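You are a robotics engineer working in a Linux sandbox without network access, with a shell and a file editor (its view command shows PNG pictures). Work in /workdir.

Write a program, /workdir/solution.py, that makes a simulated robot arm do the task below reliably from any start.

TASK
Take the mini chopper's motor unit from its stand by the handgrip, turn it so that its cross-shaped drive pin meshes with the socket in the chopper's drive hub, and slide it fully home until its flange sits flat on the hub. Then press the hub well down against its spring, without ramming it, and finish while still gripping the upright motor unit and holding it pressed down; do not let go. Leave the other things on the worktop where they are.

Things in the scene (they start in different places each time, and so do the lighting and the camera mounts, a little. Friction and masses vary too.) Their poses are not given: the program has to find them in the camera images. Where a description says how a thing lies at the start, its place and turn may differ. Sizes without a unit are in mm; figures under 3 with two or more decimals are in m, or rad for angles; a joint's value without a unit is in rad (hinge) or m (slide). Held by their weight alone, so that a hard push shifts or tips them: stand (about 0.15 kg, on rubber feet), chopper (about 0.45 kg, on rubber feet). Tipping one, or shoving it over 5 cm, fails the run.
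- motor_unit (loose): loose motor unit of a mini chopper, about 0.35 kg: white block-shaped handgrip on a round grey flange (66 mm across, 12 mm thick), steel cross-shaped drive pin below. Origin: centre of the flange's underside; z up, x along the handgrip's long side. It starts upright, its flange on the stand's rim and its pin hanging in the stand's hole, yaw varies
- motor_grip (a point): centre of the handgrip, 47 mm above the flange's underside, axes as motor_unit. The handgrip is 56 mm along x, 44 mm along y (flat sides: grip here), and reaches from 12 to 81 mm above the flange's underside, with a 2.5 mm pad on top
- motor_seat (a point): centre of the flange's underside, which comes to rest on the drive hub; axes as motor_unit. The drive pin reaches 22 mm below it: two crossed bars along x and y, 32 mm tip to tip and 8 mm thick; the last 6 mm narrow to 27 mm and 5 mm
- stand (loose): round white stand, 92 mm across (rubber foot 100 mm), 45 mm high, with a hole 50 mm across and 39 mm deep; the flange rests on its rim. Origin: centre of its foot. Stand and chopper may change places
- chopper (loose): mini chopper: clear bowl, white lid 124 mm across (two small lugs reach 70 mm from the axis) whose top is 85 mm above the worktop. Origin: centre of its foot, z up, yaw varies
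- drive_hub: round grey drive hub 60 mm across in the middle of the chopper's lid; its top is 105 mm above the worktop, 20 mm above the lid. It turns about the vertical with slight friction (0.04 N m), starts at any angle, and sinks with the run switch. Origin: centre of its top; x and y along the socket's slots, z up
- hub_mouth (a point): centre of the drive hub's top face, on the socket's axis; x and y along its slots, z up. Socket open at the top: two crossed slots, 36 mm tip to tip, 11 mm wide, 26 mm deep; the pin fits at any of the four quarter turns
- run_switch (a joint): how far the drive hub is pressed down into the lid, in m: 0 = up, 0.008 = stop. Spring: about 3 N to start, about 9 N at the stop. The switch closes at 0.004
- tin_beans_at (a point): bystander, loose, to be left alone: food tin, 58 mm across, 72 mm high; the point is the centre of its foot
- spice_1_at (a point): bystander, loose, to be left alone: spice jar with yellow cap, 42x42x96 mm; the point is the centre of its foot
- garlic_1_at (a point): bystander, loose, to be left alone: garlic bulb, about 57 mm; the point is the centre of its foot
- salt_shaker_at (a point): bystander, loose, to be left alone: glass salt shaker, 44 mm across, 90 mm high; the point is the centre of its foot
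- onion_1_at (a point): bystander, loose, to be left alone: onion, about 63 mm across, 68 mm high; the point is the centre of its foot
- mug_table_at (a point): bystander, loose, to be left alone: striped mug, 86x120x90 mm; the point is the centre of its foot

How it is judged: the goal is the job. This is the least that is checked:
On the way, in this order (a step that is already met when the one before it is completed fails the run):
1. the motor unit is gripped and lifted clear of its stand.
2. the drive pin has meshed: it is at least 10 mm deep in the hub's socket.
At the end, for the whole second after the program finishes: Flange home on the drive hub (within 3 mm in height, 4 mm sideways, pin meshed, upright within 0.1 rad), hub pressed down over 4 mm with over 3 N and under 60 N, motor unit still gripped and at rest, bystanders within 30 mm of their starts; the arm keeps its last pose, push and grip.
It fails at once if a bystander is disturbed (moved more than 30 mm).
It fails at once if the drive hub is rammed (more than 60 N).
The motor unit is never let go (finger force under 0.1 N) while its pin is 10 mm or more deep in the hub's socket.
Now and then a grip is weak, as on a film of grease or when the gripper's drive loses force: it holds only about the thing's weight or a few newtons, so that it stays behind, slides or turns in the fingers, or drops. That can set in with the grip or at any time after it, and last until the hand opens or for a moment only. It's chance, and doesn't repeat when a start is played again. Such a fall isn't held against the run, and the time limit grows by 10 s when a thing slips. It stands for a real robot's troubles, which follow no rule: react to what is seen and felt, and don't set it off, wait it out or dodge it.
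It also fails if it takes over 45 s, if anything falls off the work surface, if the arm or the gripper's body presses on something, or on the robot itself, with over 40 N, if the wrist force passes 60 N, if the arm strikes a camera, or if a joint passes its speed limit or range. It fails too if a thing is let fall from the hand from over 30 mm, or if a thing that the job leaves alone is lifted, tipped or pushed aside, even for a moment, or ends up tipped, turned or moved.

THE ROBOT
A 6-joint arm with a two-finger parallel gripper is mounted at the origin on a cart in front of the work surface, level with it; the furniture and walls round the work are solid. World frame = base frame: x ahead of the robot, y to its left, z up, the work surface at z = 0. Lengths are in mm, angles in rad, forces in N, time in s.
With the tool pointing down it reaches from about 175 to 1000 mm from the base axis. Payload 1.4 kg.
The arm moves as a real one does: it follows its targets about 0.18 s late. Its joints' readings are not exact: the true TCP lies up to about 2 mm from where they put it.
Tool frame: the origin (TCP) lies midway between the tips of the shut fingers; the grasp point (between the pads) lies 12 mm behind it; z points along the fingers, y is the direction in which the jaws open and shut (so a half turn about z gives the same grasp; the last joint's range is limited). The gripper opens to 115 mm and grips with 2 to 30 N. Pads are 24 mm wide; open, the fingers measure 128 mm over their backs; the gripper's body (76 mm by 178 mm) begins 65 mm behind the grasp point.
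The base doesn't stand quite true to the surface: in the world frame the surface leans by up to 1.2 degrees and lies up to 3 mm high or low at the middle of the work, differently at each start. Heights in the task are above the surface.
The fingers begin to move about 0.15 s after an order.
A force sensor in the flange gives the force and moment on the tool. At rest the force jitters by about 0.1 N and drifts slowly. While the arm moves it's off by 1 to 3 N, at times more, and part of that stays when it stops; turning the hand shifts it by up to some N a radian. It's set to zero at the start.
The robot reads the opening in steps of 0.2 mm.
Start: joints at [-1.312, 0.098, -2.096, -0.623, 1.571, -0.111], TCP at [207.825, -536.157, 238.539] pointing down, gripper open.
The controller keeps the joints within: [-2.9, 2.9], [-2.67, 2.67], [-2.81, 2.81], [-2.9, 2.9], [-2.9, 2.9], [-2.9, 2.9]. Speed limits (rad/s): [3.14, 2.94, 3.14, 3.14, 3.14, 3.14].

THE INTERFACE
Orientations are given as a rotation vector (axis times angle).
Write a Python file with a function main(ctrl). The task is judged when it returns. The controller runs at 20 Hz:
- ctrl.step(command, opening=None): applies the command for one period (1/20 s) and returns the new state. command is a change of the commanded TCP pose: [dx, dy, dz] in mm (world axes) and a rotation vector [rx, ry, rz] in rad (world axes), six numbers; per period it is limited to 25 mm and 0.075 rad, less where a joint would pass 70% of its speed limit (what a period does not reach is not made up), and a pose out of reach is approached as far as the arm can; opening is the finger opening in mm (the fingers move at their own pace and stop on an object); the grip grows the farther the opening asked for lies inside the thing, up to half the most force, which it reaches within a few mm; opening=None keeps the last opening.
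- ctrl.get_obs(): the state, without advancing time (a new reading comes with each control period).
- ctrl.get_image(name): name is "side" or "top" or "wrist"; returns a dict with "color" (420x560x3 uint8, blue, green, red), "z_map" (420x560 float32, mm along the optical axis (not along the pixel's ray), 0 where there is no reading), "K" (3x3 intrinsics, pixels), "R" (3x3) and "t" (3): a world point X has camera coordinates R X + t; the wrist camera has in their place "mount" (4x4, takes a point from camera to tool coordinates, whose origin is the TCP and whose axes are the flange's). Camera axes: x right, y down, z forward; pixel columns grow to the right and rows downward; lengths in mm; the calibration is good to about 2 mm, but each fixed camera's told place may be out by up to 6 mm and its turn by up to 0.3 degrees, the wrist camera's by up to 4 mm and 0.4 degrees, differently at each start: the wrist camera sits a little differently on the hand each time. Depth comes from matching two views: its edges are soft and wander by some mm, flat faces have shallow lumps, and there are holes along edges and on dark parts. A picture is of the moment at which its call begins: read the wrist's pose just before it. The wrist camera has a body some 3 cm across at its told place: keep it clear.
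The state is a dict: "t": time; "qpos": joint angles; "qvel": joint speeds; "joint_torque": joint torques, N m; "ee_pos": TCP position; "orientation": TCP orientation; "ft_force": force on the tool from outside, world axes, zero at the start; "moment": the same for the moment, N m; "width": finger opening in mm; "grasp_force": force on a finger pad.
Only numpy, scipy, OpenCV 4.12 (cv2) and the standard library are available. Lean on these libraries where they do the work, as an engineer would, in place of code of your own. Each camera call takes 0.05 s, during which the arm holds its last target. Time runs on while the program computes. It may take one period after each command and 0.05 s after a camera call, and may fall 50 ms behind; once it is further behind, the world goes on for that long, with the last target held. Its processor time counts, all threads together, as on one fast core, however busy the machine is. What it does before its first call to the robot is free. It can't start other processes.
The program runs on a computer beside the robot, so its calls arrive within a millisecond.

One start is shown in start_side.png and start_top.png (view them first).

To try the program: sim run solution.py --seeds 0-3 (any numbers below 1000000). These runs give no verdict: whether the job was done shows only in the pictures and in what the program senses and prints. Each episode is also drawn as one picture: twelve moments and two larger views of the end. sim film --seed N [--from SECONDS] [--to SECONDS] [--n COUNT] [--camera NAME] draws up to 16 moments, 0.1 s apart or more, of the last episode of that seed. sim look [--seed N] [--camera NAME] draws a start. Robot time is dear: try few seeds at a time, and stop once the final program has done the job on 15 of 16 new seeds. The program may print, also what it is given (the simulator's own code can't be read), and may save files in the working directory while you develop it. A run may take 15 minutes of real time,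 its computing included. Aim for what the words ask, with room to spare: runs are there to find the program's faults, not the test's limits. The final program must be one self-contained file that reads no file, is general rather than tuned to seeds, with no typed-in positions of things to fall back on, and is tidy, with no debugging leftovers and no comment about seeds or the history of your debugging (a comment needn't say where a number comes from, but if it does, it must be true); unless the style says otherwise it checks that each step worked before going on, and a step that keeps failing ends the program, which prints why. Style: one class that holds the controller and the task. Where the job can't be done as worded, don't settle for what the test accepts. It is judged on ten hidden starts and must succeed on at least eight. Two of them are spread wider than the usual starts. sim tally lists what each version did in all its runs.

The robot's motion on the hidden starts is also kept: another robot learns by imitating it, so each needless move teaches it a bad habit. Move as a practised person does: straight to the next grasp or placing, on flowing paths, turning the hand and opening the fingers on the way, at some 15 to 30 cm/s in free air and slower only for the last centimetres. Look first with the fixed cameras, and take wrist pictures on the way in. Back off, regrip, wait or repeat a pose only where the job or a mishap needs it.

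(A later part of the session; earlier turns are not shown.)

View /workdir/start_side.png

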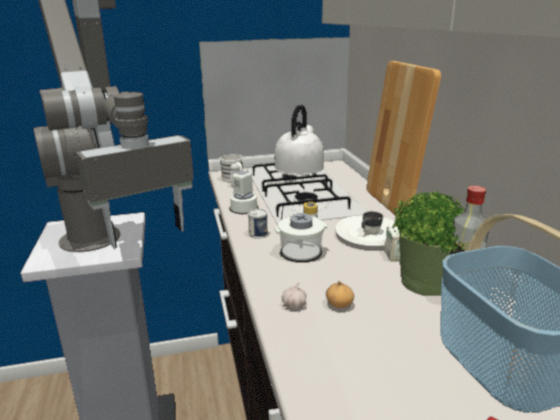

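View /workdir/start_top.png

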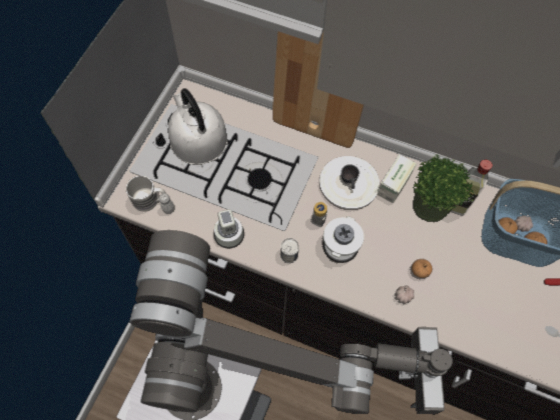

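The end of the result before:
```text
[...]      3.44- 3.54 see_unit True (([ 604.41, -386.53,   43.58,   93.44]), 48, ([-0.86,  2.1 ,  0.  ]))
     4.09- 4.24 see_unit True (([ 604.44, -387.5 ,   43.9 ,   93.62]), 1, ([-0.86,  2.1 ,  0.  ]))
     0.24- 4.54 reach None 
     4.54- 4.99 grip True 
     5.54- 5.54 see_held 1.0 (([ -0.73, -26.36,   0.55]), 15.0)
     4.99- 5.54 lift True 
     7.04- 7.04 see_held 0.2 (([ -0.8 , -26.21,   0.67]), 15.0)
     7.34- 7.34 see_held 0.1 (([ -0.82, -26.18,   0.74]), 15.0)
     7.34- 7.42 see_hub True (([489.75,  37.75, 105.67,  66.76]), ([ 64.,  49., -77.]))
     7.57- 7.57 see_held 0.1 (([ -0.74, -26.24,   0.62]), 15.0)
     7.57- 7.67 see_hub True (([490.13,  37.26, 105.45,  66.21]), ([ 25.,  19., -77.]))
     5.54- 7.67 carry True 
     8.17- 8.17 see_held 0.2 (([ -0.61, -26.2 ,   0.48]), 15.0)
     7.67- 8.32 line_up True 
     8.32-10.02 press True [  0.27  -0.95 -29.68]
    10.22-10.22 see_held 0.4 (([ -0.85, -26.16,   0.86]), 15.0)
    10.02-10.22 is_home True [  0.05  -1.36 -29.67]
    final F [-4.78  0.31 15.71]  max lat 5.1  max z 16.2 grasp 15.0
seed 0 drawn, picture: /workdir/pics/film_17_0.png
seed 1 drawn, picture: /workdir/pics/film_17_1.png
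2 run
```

View /workdir/pics/film_17_1.png

```bash
cd /workdir; cat > lg.py <<'E'
import pickle,sys,numpy as np
np.set_printoptions(precision=1,suppress=True,linewidth=200)
d=pickle.load(open('d/r_%s.pkl'%sys.argv[1],'rb'));a,b=float(sys.argv[2]),float(sys.argv[3]);p=None
for o,c,op in d['log']:
    if p and a<=o['t']<=b: print('%.2f'%o['t'],o['ee_pos'],'v%4.0f'%(np.linalg.norm(o['ee_pos']-p['ee_pos'])/(o['t']-p['t'])),c[:3],o['ft_force'],o['moment']*100,round(o['width'],1),round(o['grasp_force'],1),[e for e,t in d['ev'] if p['t']<=t<o['t']] or '')
    p=o
E
python3 lg.py 234011 2.4 10
```

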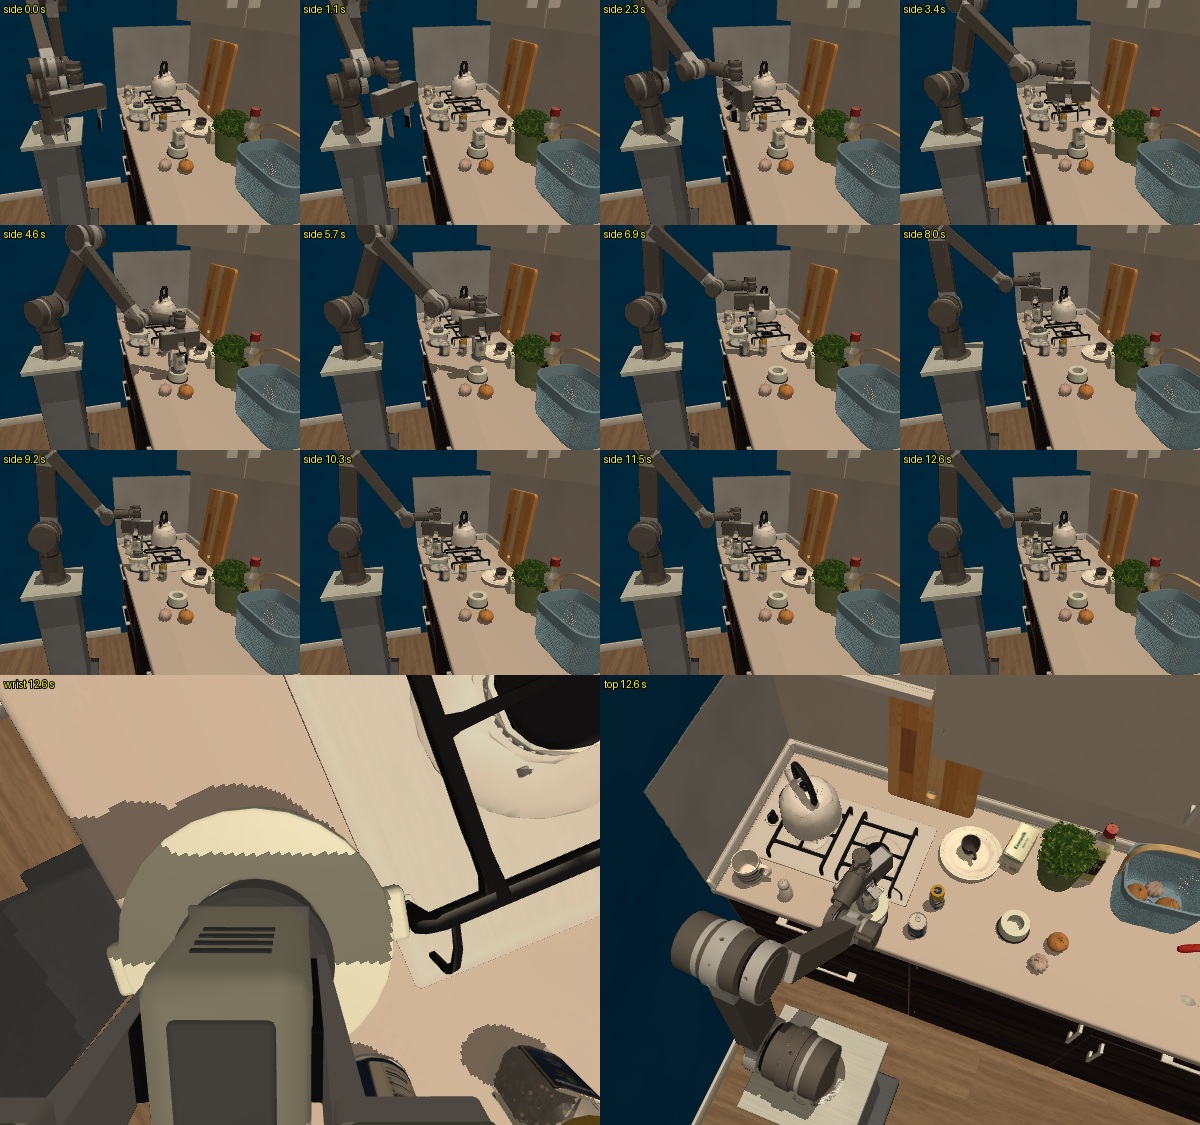

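```text
2.44 [420.  -92.2 203.5] v 268 [ 5.8 12.1 -1. ] [-4.9  0.4 -1.2] [-1.9 17.2  2.8] 76.0 0.0 
2.49 [425.8 -80.1 202.6] v 269 [ 5.8 12.1 -1. ] [-6.2 -0.8 -0.7] [-3.4 16.9  3.8] 76.0 0.0 
2.54 [431.6 -68.1 201.7] v 269 [ 5.8 12.1 -1. ] [-7.  -1.1  0.1] [-3.2 17.6  1.4] 76.0 0.0 
2.59 [437.4 -56.  200.7] v 269 [ 5.8 12.1 -1. ] [-6.3 -1.1  0. ] [-2.9 18.6  3.9] 76.0 0.0 
2.64 [443.2 -43.9 199.8] v 269 [ 5.8 12.1 -1. ] [-5.4 -0.9 -0.4] [-2.9 18.4  1.9] 76.0 0.0 
2.69 [449.  -31.8 198.8] v 269 [ 5.8 12.1 -1. ] [-6.  -0.9 -0.3] [-3.4 20.   1.9] 76.0 0.0 
2.74 [454.8 -19.7 197.9] v 269 [ 5.8 12.  -1. ] [-5.   0.3 -1.7] [-1.9 18.8  3.6] 76.0 0.0 
2.79 [460.6  -7.6 196.9] v 268 [ 5.5 11.5 -0.9] [-5.1 -0.6 -1. ] [-1.9 19.2  4.1] 76.0 0.0 
2.84 [466.3   4.3 196. ] v 267 [ 5.  10.4 -0.8] [-5.8 -1.4  0.1] [-5.2 19.6  4.6] 76.0 0.0 
2.89 [472.   16.1 195. ] v 261 [ 4.3  8.9 -0.7] [-5.9 -2.5  0.7] [-1.4 21.6  4.3] 76.0 0.0 
2.94 [477.3  27.3 194.1] v 249 [ 4.8  9.9 -0.8] [-4.8 -0.3 -0.2] [-2.6 18.5  3. ] 76.0 0.0 ['see_unit']
3.04 [486.7  47.1 192.4] v 220 [ 2.7  5.8 -0.6] [-6.1 -0.6  1. ] [ 1.5 17.8  3.9] 76.0 0.0 
3.09 [490.2  54.4 191.6] v 162 [ 0.6  2.4 -0.8] [-5.9  0.6  0.4] [-1.8 17.8  5.3] 76.0 0.0 
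3.14 [492.9  60.2 190.9] v 128 [-0.3  2.  -1.7] [-6.1 -1.1  0.1] [-3.9 21.3  3.2] 76.0 0.0 
3.19 [495.   64.7 190.4] v 100 [-0.8  1.9 -3.1] [-6.1 -1.8  0.2] [-2.9 21.1  3.7] 76.0 0.0 
3.24 [496.4  68.1 189.5] v  76 [-0.9  1.8 -4.8] [-6.  -1.4  0.5] [-2.9 20.7  4.3] 76.0 0.0 
3.29 [497.2  70.7 188. ] v  64 [-0.6  1.3 -6.6] [-6.4 -1.4 -0. ] [-3.6 21.9  3.7] 76.0 0.0 
3.34 [497.7  72.9 185.6] v  66 [-0.3  0.6 -8.3] [-6.2 -2.   0.4] [-4.1 20.5  3.3] 76.0 0.0 
3.39 [497.9  74.7 181.7] v  86 [-0.   0.1 -9.7] [-6.6 -1.5  1.3] [-3.3 21.2  3. ] 76.0 0.0 
3.44 [497.8  76.  175.9] v 119 [  0.    0.  -10.8] [-6.4 -1.1  1.5] [-2.8 22.1  2.8] 76.0 0.0 
3.49 [497.6  76.9 168.5] v 150 [  0.    0.  -11.3] [-6.2 -0.4  0.2] [-2.5 22.8  5. ] 76.0 0.0 
3.54 [497.4  77.5 159.6] v 178 [  0.    0.  -11.3] [-5.7 -1.6 -0.8] [-2.  22.5  4.3] 76.0 0.0 
3.59 [497.2  77.8 149.6] v 200 [  0.    0.  -15.8] [-6.8 -0.7  0.4] [-3.6 21.7  5. ] 76.0 0.0 ['see_unit']
3.69 [496.7  78.  127. ] v 225 [  0.  -0. -13.] [-6.3 -2.1  0.1] [-4.8 20.8  4.6] 76.0 0.0 
3.74 [495.8  78.  116.2] v 217 [ 0.  -0.1 -6.6] [-6.9 -1.9 -0.2] [-5.9 23.2  5.8] 76.0 0.0 
3.79 [495.6  77.9 106.8] v 190 [ 0.1 -0.1 -4.9] [-6.2 -1.9  0.3] [-4.  20.6  4.4] 76.0 0.0 
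3.84 [495.5  77.9  98.2] v 171 [ 0.1 -0.2 -3.2] [-5.8 -1.1  0.3] [-3.4 22.3  4.6] 76.0 0.0 
3.89 [495.1  77.9  90.8] v 149 [ 0.1 -0.2 -1.8] [-5.9 -1.1 -0.9] [-2.6 21.1  4.1] 76.0 0.0 
3.94 [494.8  77.9  84.8] v 120 [ 0.1 -0.1 -0.7] [-6.8 -0.7 -1.2] [-4.8 23.1  4.6] 76.0 0.0 
3.99 [494.7  77.9  80.5] v  86 [ 0.  -0.1 -0.1] [-6.5 -0.4  0.3] [-3.5 21.7  4.5] 76.0 0.0 
4.04 [494.8  77.9  77.9] v  51 [ 0. -0. -0.] [-6.3 -1.1  0.2] [-2.3 21.1  3.7] 76.0 0.0 ['grip']
4.09 [495.2  77.9  76.8] v  23 [0. 0. 0.] [-6.4 -1.1 -0. ] [-3.4 22.   4.6] 76.0 0.0 
4.14 [495.7  78.   76.6] v  10 [0. 0. 0.] [-6.6 -1.8 -0.1] [-3.2 21.7  4.1] 76.0 0.0 
4.19 [496.1  78.   76.8] v   9 [0. 0. 0.] [-6.5 -1.5  0.2] [-2.5 20.8  3.9] 72.6 0.0 
4.24 [496.4  78.   77.1] v   7 [0. 0. 0.] [-6.4 -1.4  0.6] [-3.  21.6  3.7] 66.1 0.0 
4.29 [496.5  78.   77.2] v   3 [0. 0. 0.] [-6.6 -1.2 -0. ] [-4.5 21.9  3.3] 58.8 0.0 
4.34 [496.5  78.   77.1] v   2 [0. 0. 0.] [-6.4 -1.4 -0.1] [-3.7 22.   2.7] 51.0 0.0 
4.39 [496.5  77.9  76.9] v   4 [0. 0. 0.] [-7.4 -0.4  3.1] [ 8.5 36.4  1.6] 43.9 14.8 
4.44 [496.7  77.9  76.8] v   4 [0. 0. 0.] [-8.5 -1.6  4.8] [-13.3  68.6   4.1] 43.9 15.0 
4.49 [496.9  78.   76.8] v   4 [0.  0.  0.1] [-9.3 -1.4  6.2] [-12.1  78.3   3.3] 43.9 15.0 ['lift']
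4.54 [497.   78.   76.8] v   3 [0.  0.  0.7] [-9.3 -1.5  6.5] [-12.5  76.9   3.5] 43.9 15.0 
4.59 [497.1  78.   76.8] v   1 [0.  0.  1.8] [-8.7 -1.4  5.3] [-12.2  72.1   2.1] 43.9 15.0 
4.64 [497.   78.   76.8] v   1 [0.  0.  3.3] [-6.8 -1.7  3.7] [-10.3  33.7   3.8] 43.9 15.0 
4.69 [496.5  78.   76.9] v  11 [0.  0.  5.1] [-6.  -1.6 -1.5] [-4.3  2.5  4.5] 43.9 15.0 
4.74 [495.2  78.   77.3] v  27 [0.  0.  6.9] [-6.7 -1.6 -4.9] [-5.  25.1  4. ] 43.9 15.0 
4.79 [494.4  78.   79.5] v  47 [0.  0.  8.6] [-6.7 -1.5 -5.5] [-5.2 23.7  4.6] 43.9 15.0 
4.84 [494.   78.   83.8] v  86 [ 0.  0. 10.] [-6.5 -1.3 -5. ] [-4.7 21.5  3.6] 43.9 15.0 
4.89 [493.8  78.   89.9] v 123 [ 0.   0.  10.8] [-6.2 -1.4 -4.9] [-3.8 21.   4.5] 43.9 15.0 
4.94 [493.9  77.9  97.7] v 156 [ 0.   0.  16.6] [-5.6 -1.1 -4.2] [-3.7 22.3  3.4] 43.9 15.0 
5.04 [494.7  78.  118. ] v 202 [ 0.  -0.1 15.3] [-6.9 -2.1 -4.9] [-4.8 23.6  4.5] 43.9 15.0 ['see_held', 'carry']
5.09 [495.6  78.  128.8] v 217 [ 0.2 -0.7  8.6] [-6.7 -1.1 -5.3] [-5.5 17.3  3.4] 43.9 15.0 
5.14 [495.9  78.  138.9] v 203 [ 0.6 -1.9  6.9] [-8.3 -1.9 -6.6] [-3.9 21.6  4. ] 43.9 15.0 
5.19 [496.1  77.7 148.6] v 195 [ 1.1 -3.5  5.1] [-6.9 -2.5 -4.5] [-3.  24.   4.5] 43.9 15.0 
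5.24 [496.7  76.8 157.8] v 185 [ 1.7 -5.4  3.3] [-6.2 -1.8 -3.5] [ 0.9 24.1  4.3] 43.9 15.0 
5.29 [497.6  74.8 165.8] v 165 [ 2.3 -7.5  1.8] [-6.1 -1.1 -3.8] [ 2.8 24.8  4.2] 43.9 15.0 
5.34 [498.8  71.5 172.1] v 144 [ 2.9 -9.4  0.7] [-6.6 -0.3 -3. ] [ 5.2 25.2  5.8] 43.9 15.0 
5.39 [500.5  66.6 176.5] v 137 [  3.4 -11.    0.1] [-7.1  0.6 -4.1] [ 5.3 24.7  5.5] 43.9 15.0 
5.44 [502.6  59.8 179.1] v 151 [  3.8 -12.2   0. ] [-7.2  0.2 -2.8] [ 6.  23.6  4.9] 43.9 15.0 
5.49 [505.   51.3 180.3] v 179 [  4.  -12.8   0. ] [-6.8 -0.8 -2.9] [ 4.8 25.5  4.6] 43.9 15.0 
5.54 [507.9  41.3 180.9] v 208 [  4.  -12.9   0. ] [-6.6 -0.1 -3.1] [ 2.8 25.3  4.4] 43.9 15.0 
5.59 [511.1  30.3 181.1] v 230 [  4.  -12.9   0. ] [-7.7  0.5 -3.2] [ 2.2 25.1  4.9] 43.9 15.0 
5.64 [514.6  18.5 181.2] v 247 [  4.  -12.9   0. ] [-7.3 -0.6 -4. ] [-1.  22.7  1.9] 43.9 15.0 
5.69 [518.4   6.2 181.2] v 257 [  4.  -12.9   0. ] [-5.6 -0.2 -2.4] [ 0.6 22.7  3. ] 43.9 15.0 
5.74 [522.3  -6.4 181.1] v 263 [  4.  -12.9   0. ] [-5.3 -1.2 -2.8] [-1.2 21.1  3.9] 43.9 15.0 
5.79 [526.2 -19.1 181.1] v 266 [  4.  -12.9   0. ] [-5.5 -2.  -3. ] [-0.9 21.4  4.9] 43.9 15.0 
5.84 [530.1 -31.9 181.1] v 268 [  4.  -12.9   0. ] [-4.9 -1.6 -4.6] [-0.6 21.4  3.1] 43.9 15.0 
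5.89 [534.1 -44.7 181. ] v 269 [  4.  -12.9   0. ] [-5.9 -2.  -2.9] [-2.  18.4  2.1] 43.9 15.0 
5.94 [538.1 -57.6 181. ] v 269 [  4.  -12.9   0. ] [-4.4 -0.3 -3.4] [-1.3 19.7  4.8] 43.9 15.0 
5.99 [542.  -70.4 181. ] v 269 [  4.  -12.9   0. ] [-4.2  0.7 -3.7] [-1.2 20.8  3.7] 43.9 15.0 
6.04 [546.  -83.3 181. ] v 269 [  4.  -12.9   0. ] [-4.6 -0.7 -3.4] [-0.9 21.5  4.2] 43.9 15.0 
6.09 [550.  -96.2 181. ] v 270 [  4.  -12.9   0. ] [-4.7  0.3 -4.1] [-2.6 20.2  3. ] 43.9 15.0 
6.14 [ 554.  -109.1  181. ] v 270 [  6.  -19.3   0. ] [-6.2  0.4 -3.5] [ 1.8 20.1  3.1] 43.9 15.0 
6.24 [ 562.3 -135.8  181. ] v 280 [  6.  -19.3  -0. ] [-6.2 -1.  -3.7] [-8.7 17.6  4.1] 43.9 15.0 ['see_held']
6.29 [ 566.1 -147.9  181. ] v 254 [  4.  -12.9  -0. ] [-6.4 -1.4 -3.2] [ 3.  18.5  2.7] 43.9 15.0 
6.34 [ 569.7 -160.3  180.8] v 257 [  4.  -12.9  -0. ] [-5.9 -0.4 -3.6] [ 4.1 19.3  3.4] 43.9 15.0 
6.39 [ 573.6 -173.   180.8] v 266 [  4.  -12.9  -0. ] [-5.3 -0.4 -4.4] [ 1.3 17.7  2.2] 43.9 15.0 
6.44 [ 577.6 -186.   180.8] v 273 [  5.6 -18.2  -0. ] [-5.8  0.3 -5. ] [ 3.8 19.1  3.9] 43.9 15.0 
6.67 [ 592.1 -231.7  180.5] v 213 [  7.1 -22.9  -0.1] [-3.6 -0.8 -4.2] [-4.8 12.6  1.3] 43.9 15.0 ['see_held', 'see_hub']
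6.72 [ 592.6 -235.7  179.9] v  80 [  3.3 -12.1  -0.1] [-4.9  1.1 -3.7] [21.1 22.4  3.3] 43.9 15.0 
6.89 [ 602.  -263.3  181.8] v 167 [-1.3  0.1 -0. ] [-4.  -1.9 -2.3] [-13.6   9.1   2.5] 43.9 15.0 ['see_held', 'see_hub', 'line_up']
6.94 [ 603.5 -267.6  181.8] v  91 [-0.2  0.1  0.1] [-4.1 -1.  -3.6] [-10.9  11.9   2.7] 43.9 15.0 
6.99 [ 603.4 -269.5  181.2] v  41 [-0.1 -0.   0.1] [-4.  -0.7 -3.9] [-5.1 14.9  2.2] 43.9 15.0 
7.04 [ 602.7 -270.1  180.6] v  22 [-0.2 -0.   0.1] [-4.9 -0.2 -3.9] [-2.1 20.4  2.5] 43.9 15.0 
7.09 [ 602.2 -270.3  180.3] v  13 [-0.1 -0.   0. ] [-5.2  0.3 -4.3] [ 1.7 20.8  2.9] 43.9 15.0 
7.14 [ 601.9 -270.4  180.2] v   5 [-0.1  0.  -0.6] [-4.7  0.1 -3.7] [ 1.8 19.9  2.7] 43.9 15.0 
7.19 [ 601.9 -270.5  180.4] v   5 [-0.   0.  -1.6] [-4.4  0.1 -3.5] [ 0.6 17.5  2.6] 43.9 15.0 
7.24 [ 601.8 -270.6  180.5] v   2 [ 0.   0.  -2.6] [-4.2  0.2 -4.2] [ 1.4 15.5  3.6] 43.9 15.0 
7.29 [ 601.9 -270.8  180.5] v   4 [ 0.   0.1 -5.1] [-5.1  0.3 -4.3] [ 2.9 20.2  2.7] 43.9 15.0 
7.39 [ 602.8 -271.5  178.7] v  22 [ 0.   0.1 -5.1] [-4.7 -0.1 -2.5] [-1.  15.2  0.5] 43.9 15.0 ['see_held']
7.44 [ 602.7 -271.5  175.9] v  55 [-0.   0.  -2.6] [-5.1  0.3 -3.8] [-0.2 18.   2. ] 43.9 15.0 
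7.49 [ 602.5 -271.5  172.4] v  70 [-0.   0.  -1.5] [-4.8  0.2 -2.9] [ 0.9 16.8  4.2] 43.9 15.0 
7.54 [ 602.1 -271.3  168.7] v  75 [-0.   0.  -1.1] [-4.4  0.7 -4.1] [ 0.6 16.   2. ] 43.9 15.0 ['press']
7.59 [ 601.7 -271.1  165.3] v  68 [-0.   0.  -1.1] [-4.7 -0.2 -4.4] [ 0.3 17.5  2.3] 43.9 15.0 
7.64 [ 601.5 -271.   162.8] v  51 [ 0.1 -0.  -1.5] [-4.8 -0.3 -4.3] [ 0.9 19.1  5. ] 43.9 15.0 
7.69 [ 601.5 -271.1  161.1] v  33 [ 0.1 -0.  -1.7] [-4.7  0.2 -3.9] [ 0.9 17.7  1.8] 43.9 15.0 
7.74 [ 601.8 -271.3  160. ] v  22 [ 0.1 -0.  -1.7] [-4.9  0.1 -3.7] [ 0.3 16.7  3.9] 43.9 15.0 
7.79 [ 602.2 -271.5  159.1] v  20 [ 0.1  0.  -1.7] [-4.6  0.1 -3.8] [ 0.7 17.9  2.8] 43.9 15.0 
7.84 [ 602.5 -271.6  157.9] v  24 [ 0.   0.  -1.7] [-4.4 -0.2 -3.3] [ 1.  17.1  2. ] 43.9 15.0 
7.89 [ 602.6 -271.7  156.5] v  29 [-0.   0.1 -1.7] [-4.3 -0.  -3.3] [ 2.1 16.2  1.9] 43.9 15.0 
7.94 [ 602.6 -271.7  154.7] v  35 [-0.   0.1 -1.7] [-4.9 -0.  -3.4] [-1.3 16.   3.4] 43.9 15.0 
7.99 [ 602.5 -271.6  152.8] v  38 [ 0.   0.  -1.7] [-5.3 -0.9 -3.8] [-0.6 17.9  2.9] 43.9 15.0 
8.04 [ 602.4 -271.6  150.9] v  39 [ 0.   0.  -1.7] [-4.9  0.1 -4. ] [ 1.1 17.5  3. ] 43.9 15.0 
8.09 [ 602.3 -271.5  149. ] v  37 [ 0.   0.  -1.7] [-4.8  0.2 -3.4] [ 0.8 16.9  1.7] 43.9 15.0 
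8.14 [ 602.3 -271.5  147.2] v  37 [ 0.   0.  -1.7] [-5.2 -0.5 -3.4] [ 1.6 16.7  2.7] 43.9 15.0 
8.19 [ 602.3 -271.5  145.4] v  35 [ 0.   0.  -1.7] [-4.7  0.1 -3.3] [-0.6 17.9  2.3] 43.9 15.0 
8.24 [ 602.3 -271.5  143.7] v  34 [ 0.   0.  -1.7] [-4.8 -0.3 -3.3] [-0.5 17.1  2.6] 43.9 15.0 
8.29 [ 602.3 -271.5  142. ] v  34 [ 0.   0.  -1.7] [-4.4 -0.3 -3.9] [-0.8 17.   1.8] 43.9 15.0 
8.34 [ 602.3 -271.5  140.3] v  34 [ 0.   0.  -1.7] [-5.1 -0.6 -2.8] [ 0.1 18.2  1. ] 43.9 15.0 
8.39 [ 602.3 -271.5  138.5] v  35 [ 0.   0.  -1.7] [-4.9 -0.6 -3.3] [ 1.5 18.6  2.1] 43.9 15.0 
8.44 [ 602.3 -271.5  136.8] v  35 [ 0.   0.  -1.7] [-5.3 -0.4 -3.7] [ 0.7 18.   2.6] 43.9 15.0 
8.49 [ 602.3 -271.5  135. ] v  35 [ 0.   0.  -1.4] [-4.5 -0.3 -3.6] [-2.1 17.3  2.4] 43.9 15.0 
8.54 [ 602.3 -271.5  133.3] v  34 [ 0.   0.  -1.1] [-4.9 -0.1 -1.8] [ 2.5 29.8  3.4] 43.9 15.0 
8.59 [ 602.5 -271.5  132. ] v  27 [ 0.   0.  -0.9] [-5.6 -0.1 -1. ] [10.9 44.   3.9] 43.9 15.0 
8.64 [ 602.7 -271.6  130.9] v  23 [ 0.   0.  -0.7] [-6.1 -0.8  0.2] [10.1 48.9  2.9] 43.9 15.0 
8.69 [ 602.9 -271.5  129.9] v  20 [ 0.   0.  -0.6] [-6.2 -0.2  1.1] [10.6 53.7  3.3] 43.9 15.0 
8.74 [ 603.  -271.5  129. ] v  17 [ 0.   0.  -0.5] [-6.  -0.4  1.9] [ 8.9 58.5  3.7] 43.9 15.0 
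8.79 [ 603.  -271.5  128.2] v  15 [ 0.   0.  -0.4] [-5.8 -0.5  2.1] [ 4.  60.5  3.1] 43.9 15.0 
8.84 [ 603.  -271.5  127.6] v  13 [ 0.   0.  -0.3] [-6.3 -0.6  2.6] [ 2.2 63.   2.8] 43.9 15.0 
8.89 [ 603.  -271.5  127.1] v  10 [ 0.   0.  -0.2] [-6.4 -0.9  3.1] [-2.3 63.4  5.6] 43.9 15.0 
8.94 [ 603.  -271.5  126.7] v   9 [ 0.   0.  -0.2] [-6.2 -1.2  3.2] [-2.5 60.8  5. ] 43.9 15.0 
8.99 [ 603.  -271.5  126.3] v   7 [ 0.   0.  -0.2] [-6.2 -1.3  3.9] [-7.  61.1  3.1] 43.9 15.0 
9.04 [ 603.  -271.5  126. ] v   7 [ 0.   0.  -0.2] [-6.2 -1.4  4. ] [-9.9 59.   4. ] 43.9 15.0 
9.09 [ 603.  -271.4  125.7] v   6 [ 0.   0.  -0.2] [-6.4 -1.5  4.2] [-16.9  55.7   4. ] 43.9 15.0 
9.14 [ 603.  -271.4  125.4] v   5 [ 0.   0.  -0.2] [-6.1 -1.3  5.6] [-17.   57.3   3.8] 43.9 15.0 
9.19 [ 603.2 -271.5  125.4] v   3 [ 0.   0.  -0.2] [-7.5 -1.3  7.7] [-3.6 83.5  3.4] 43.9 15.0 
9.24 [ 603.2 -271.6  125.4] v   2 [-0.   0.  -0.2] [-8.2 -0.6  8.3] [ 0.3 96.   4.4] 43.9 15.0 
9.29 [ 603.3 -271.6  125.4] v   2 [0. 0. 0.] [-7.6 -0.3  8.6] [ 9.  93.9  3.7] 43.9 15.0 ['is_home']
9.34 [ 603.4 -271.6  125.4] v   2 [0. 0. 0.] [-7.9  0.   9.3] [14.1 96.9  3.1] 43.9 15.0 
9.39 [ 603.5 -271.6  125.3] v   1 [0. 0. 0.] [-9.   0.2 10. ] [ 12.3 109.7   2.9] 43.9 15.0 
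9.49 [ 603.5 -271.6  125.3] v   1 [0. 0. 0.] [-8.4 -0.2  9.6] [ 11.9 100.3   1.2] 43.9 15.0 ['see_held']
9.54 [ 603.5 -271.7  125.3] v   0 [0. 0. 0.] [-8.4  0.1  9.8] [ 14.9 103.1   3.1] 43.9 15.0 
9.59 [ 603.5 -271.6  125.3] v   0 [0. 0. 0.] [-8.4  0.1  9.9] [ 16.6 102.9   2.3] 43.9 15.0 
9.64 [ 603.5 -271.7  125.3] v   0 [0. 0. 0.] [-8.2 -0.1  9.9] [ 12.8 103.5   3.1] 43.9 15.0 
9.69 [ 603.5 -271.6  125.3] v   0 [0. 0. 0.] [-8.3  0.4  9.9] [ 14.4 104.6   3.3] 43.9 15.0 
9.74 [ 603.5 -271.6  125.3] v   0 [0. 0. 0.] [-9.1  0.2 10. ] [ 14.3 104.7   2.5] 43.9 15.0 
9.79 [ 603.5 -271.7  125.3] v   0 [0. 0. 0.] [-8.6  0.3  9.8] [ 14.4 104.1   3.3] 43.9 15.0 
9.84 [ 603.5 -271.6  125.3] v   0 [0. 0. 0.] [-8.4 -0.2 10.1] [ 15.1 103.8   3.6] 43.9 15.0 
9.89 [ 603.5 -271.6  125.3] v   0 [0. 0. 0.] [-8.7 -0.2  9.9] [ 16.1 103.9   3.5] 43.9 15.0 
9.94 [ 603.5 -271.6  125.3] v   0 [0. 0. 0.] [-8.3  0.2  9.8] [ 15.  105.4   1.7] 43.9 15.0 
9.99 [ 603.5 -271.7  125.3] v   0 [0. 0. 0.] [-8.5  0.1 10. ] [ 15.8 104.1   2.4] 43.9 15.0
```

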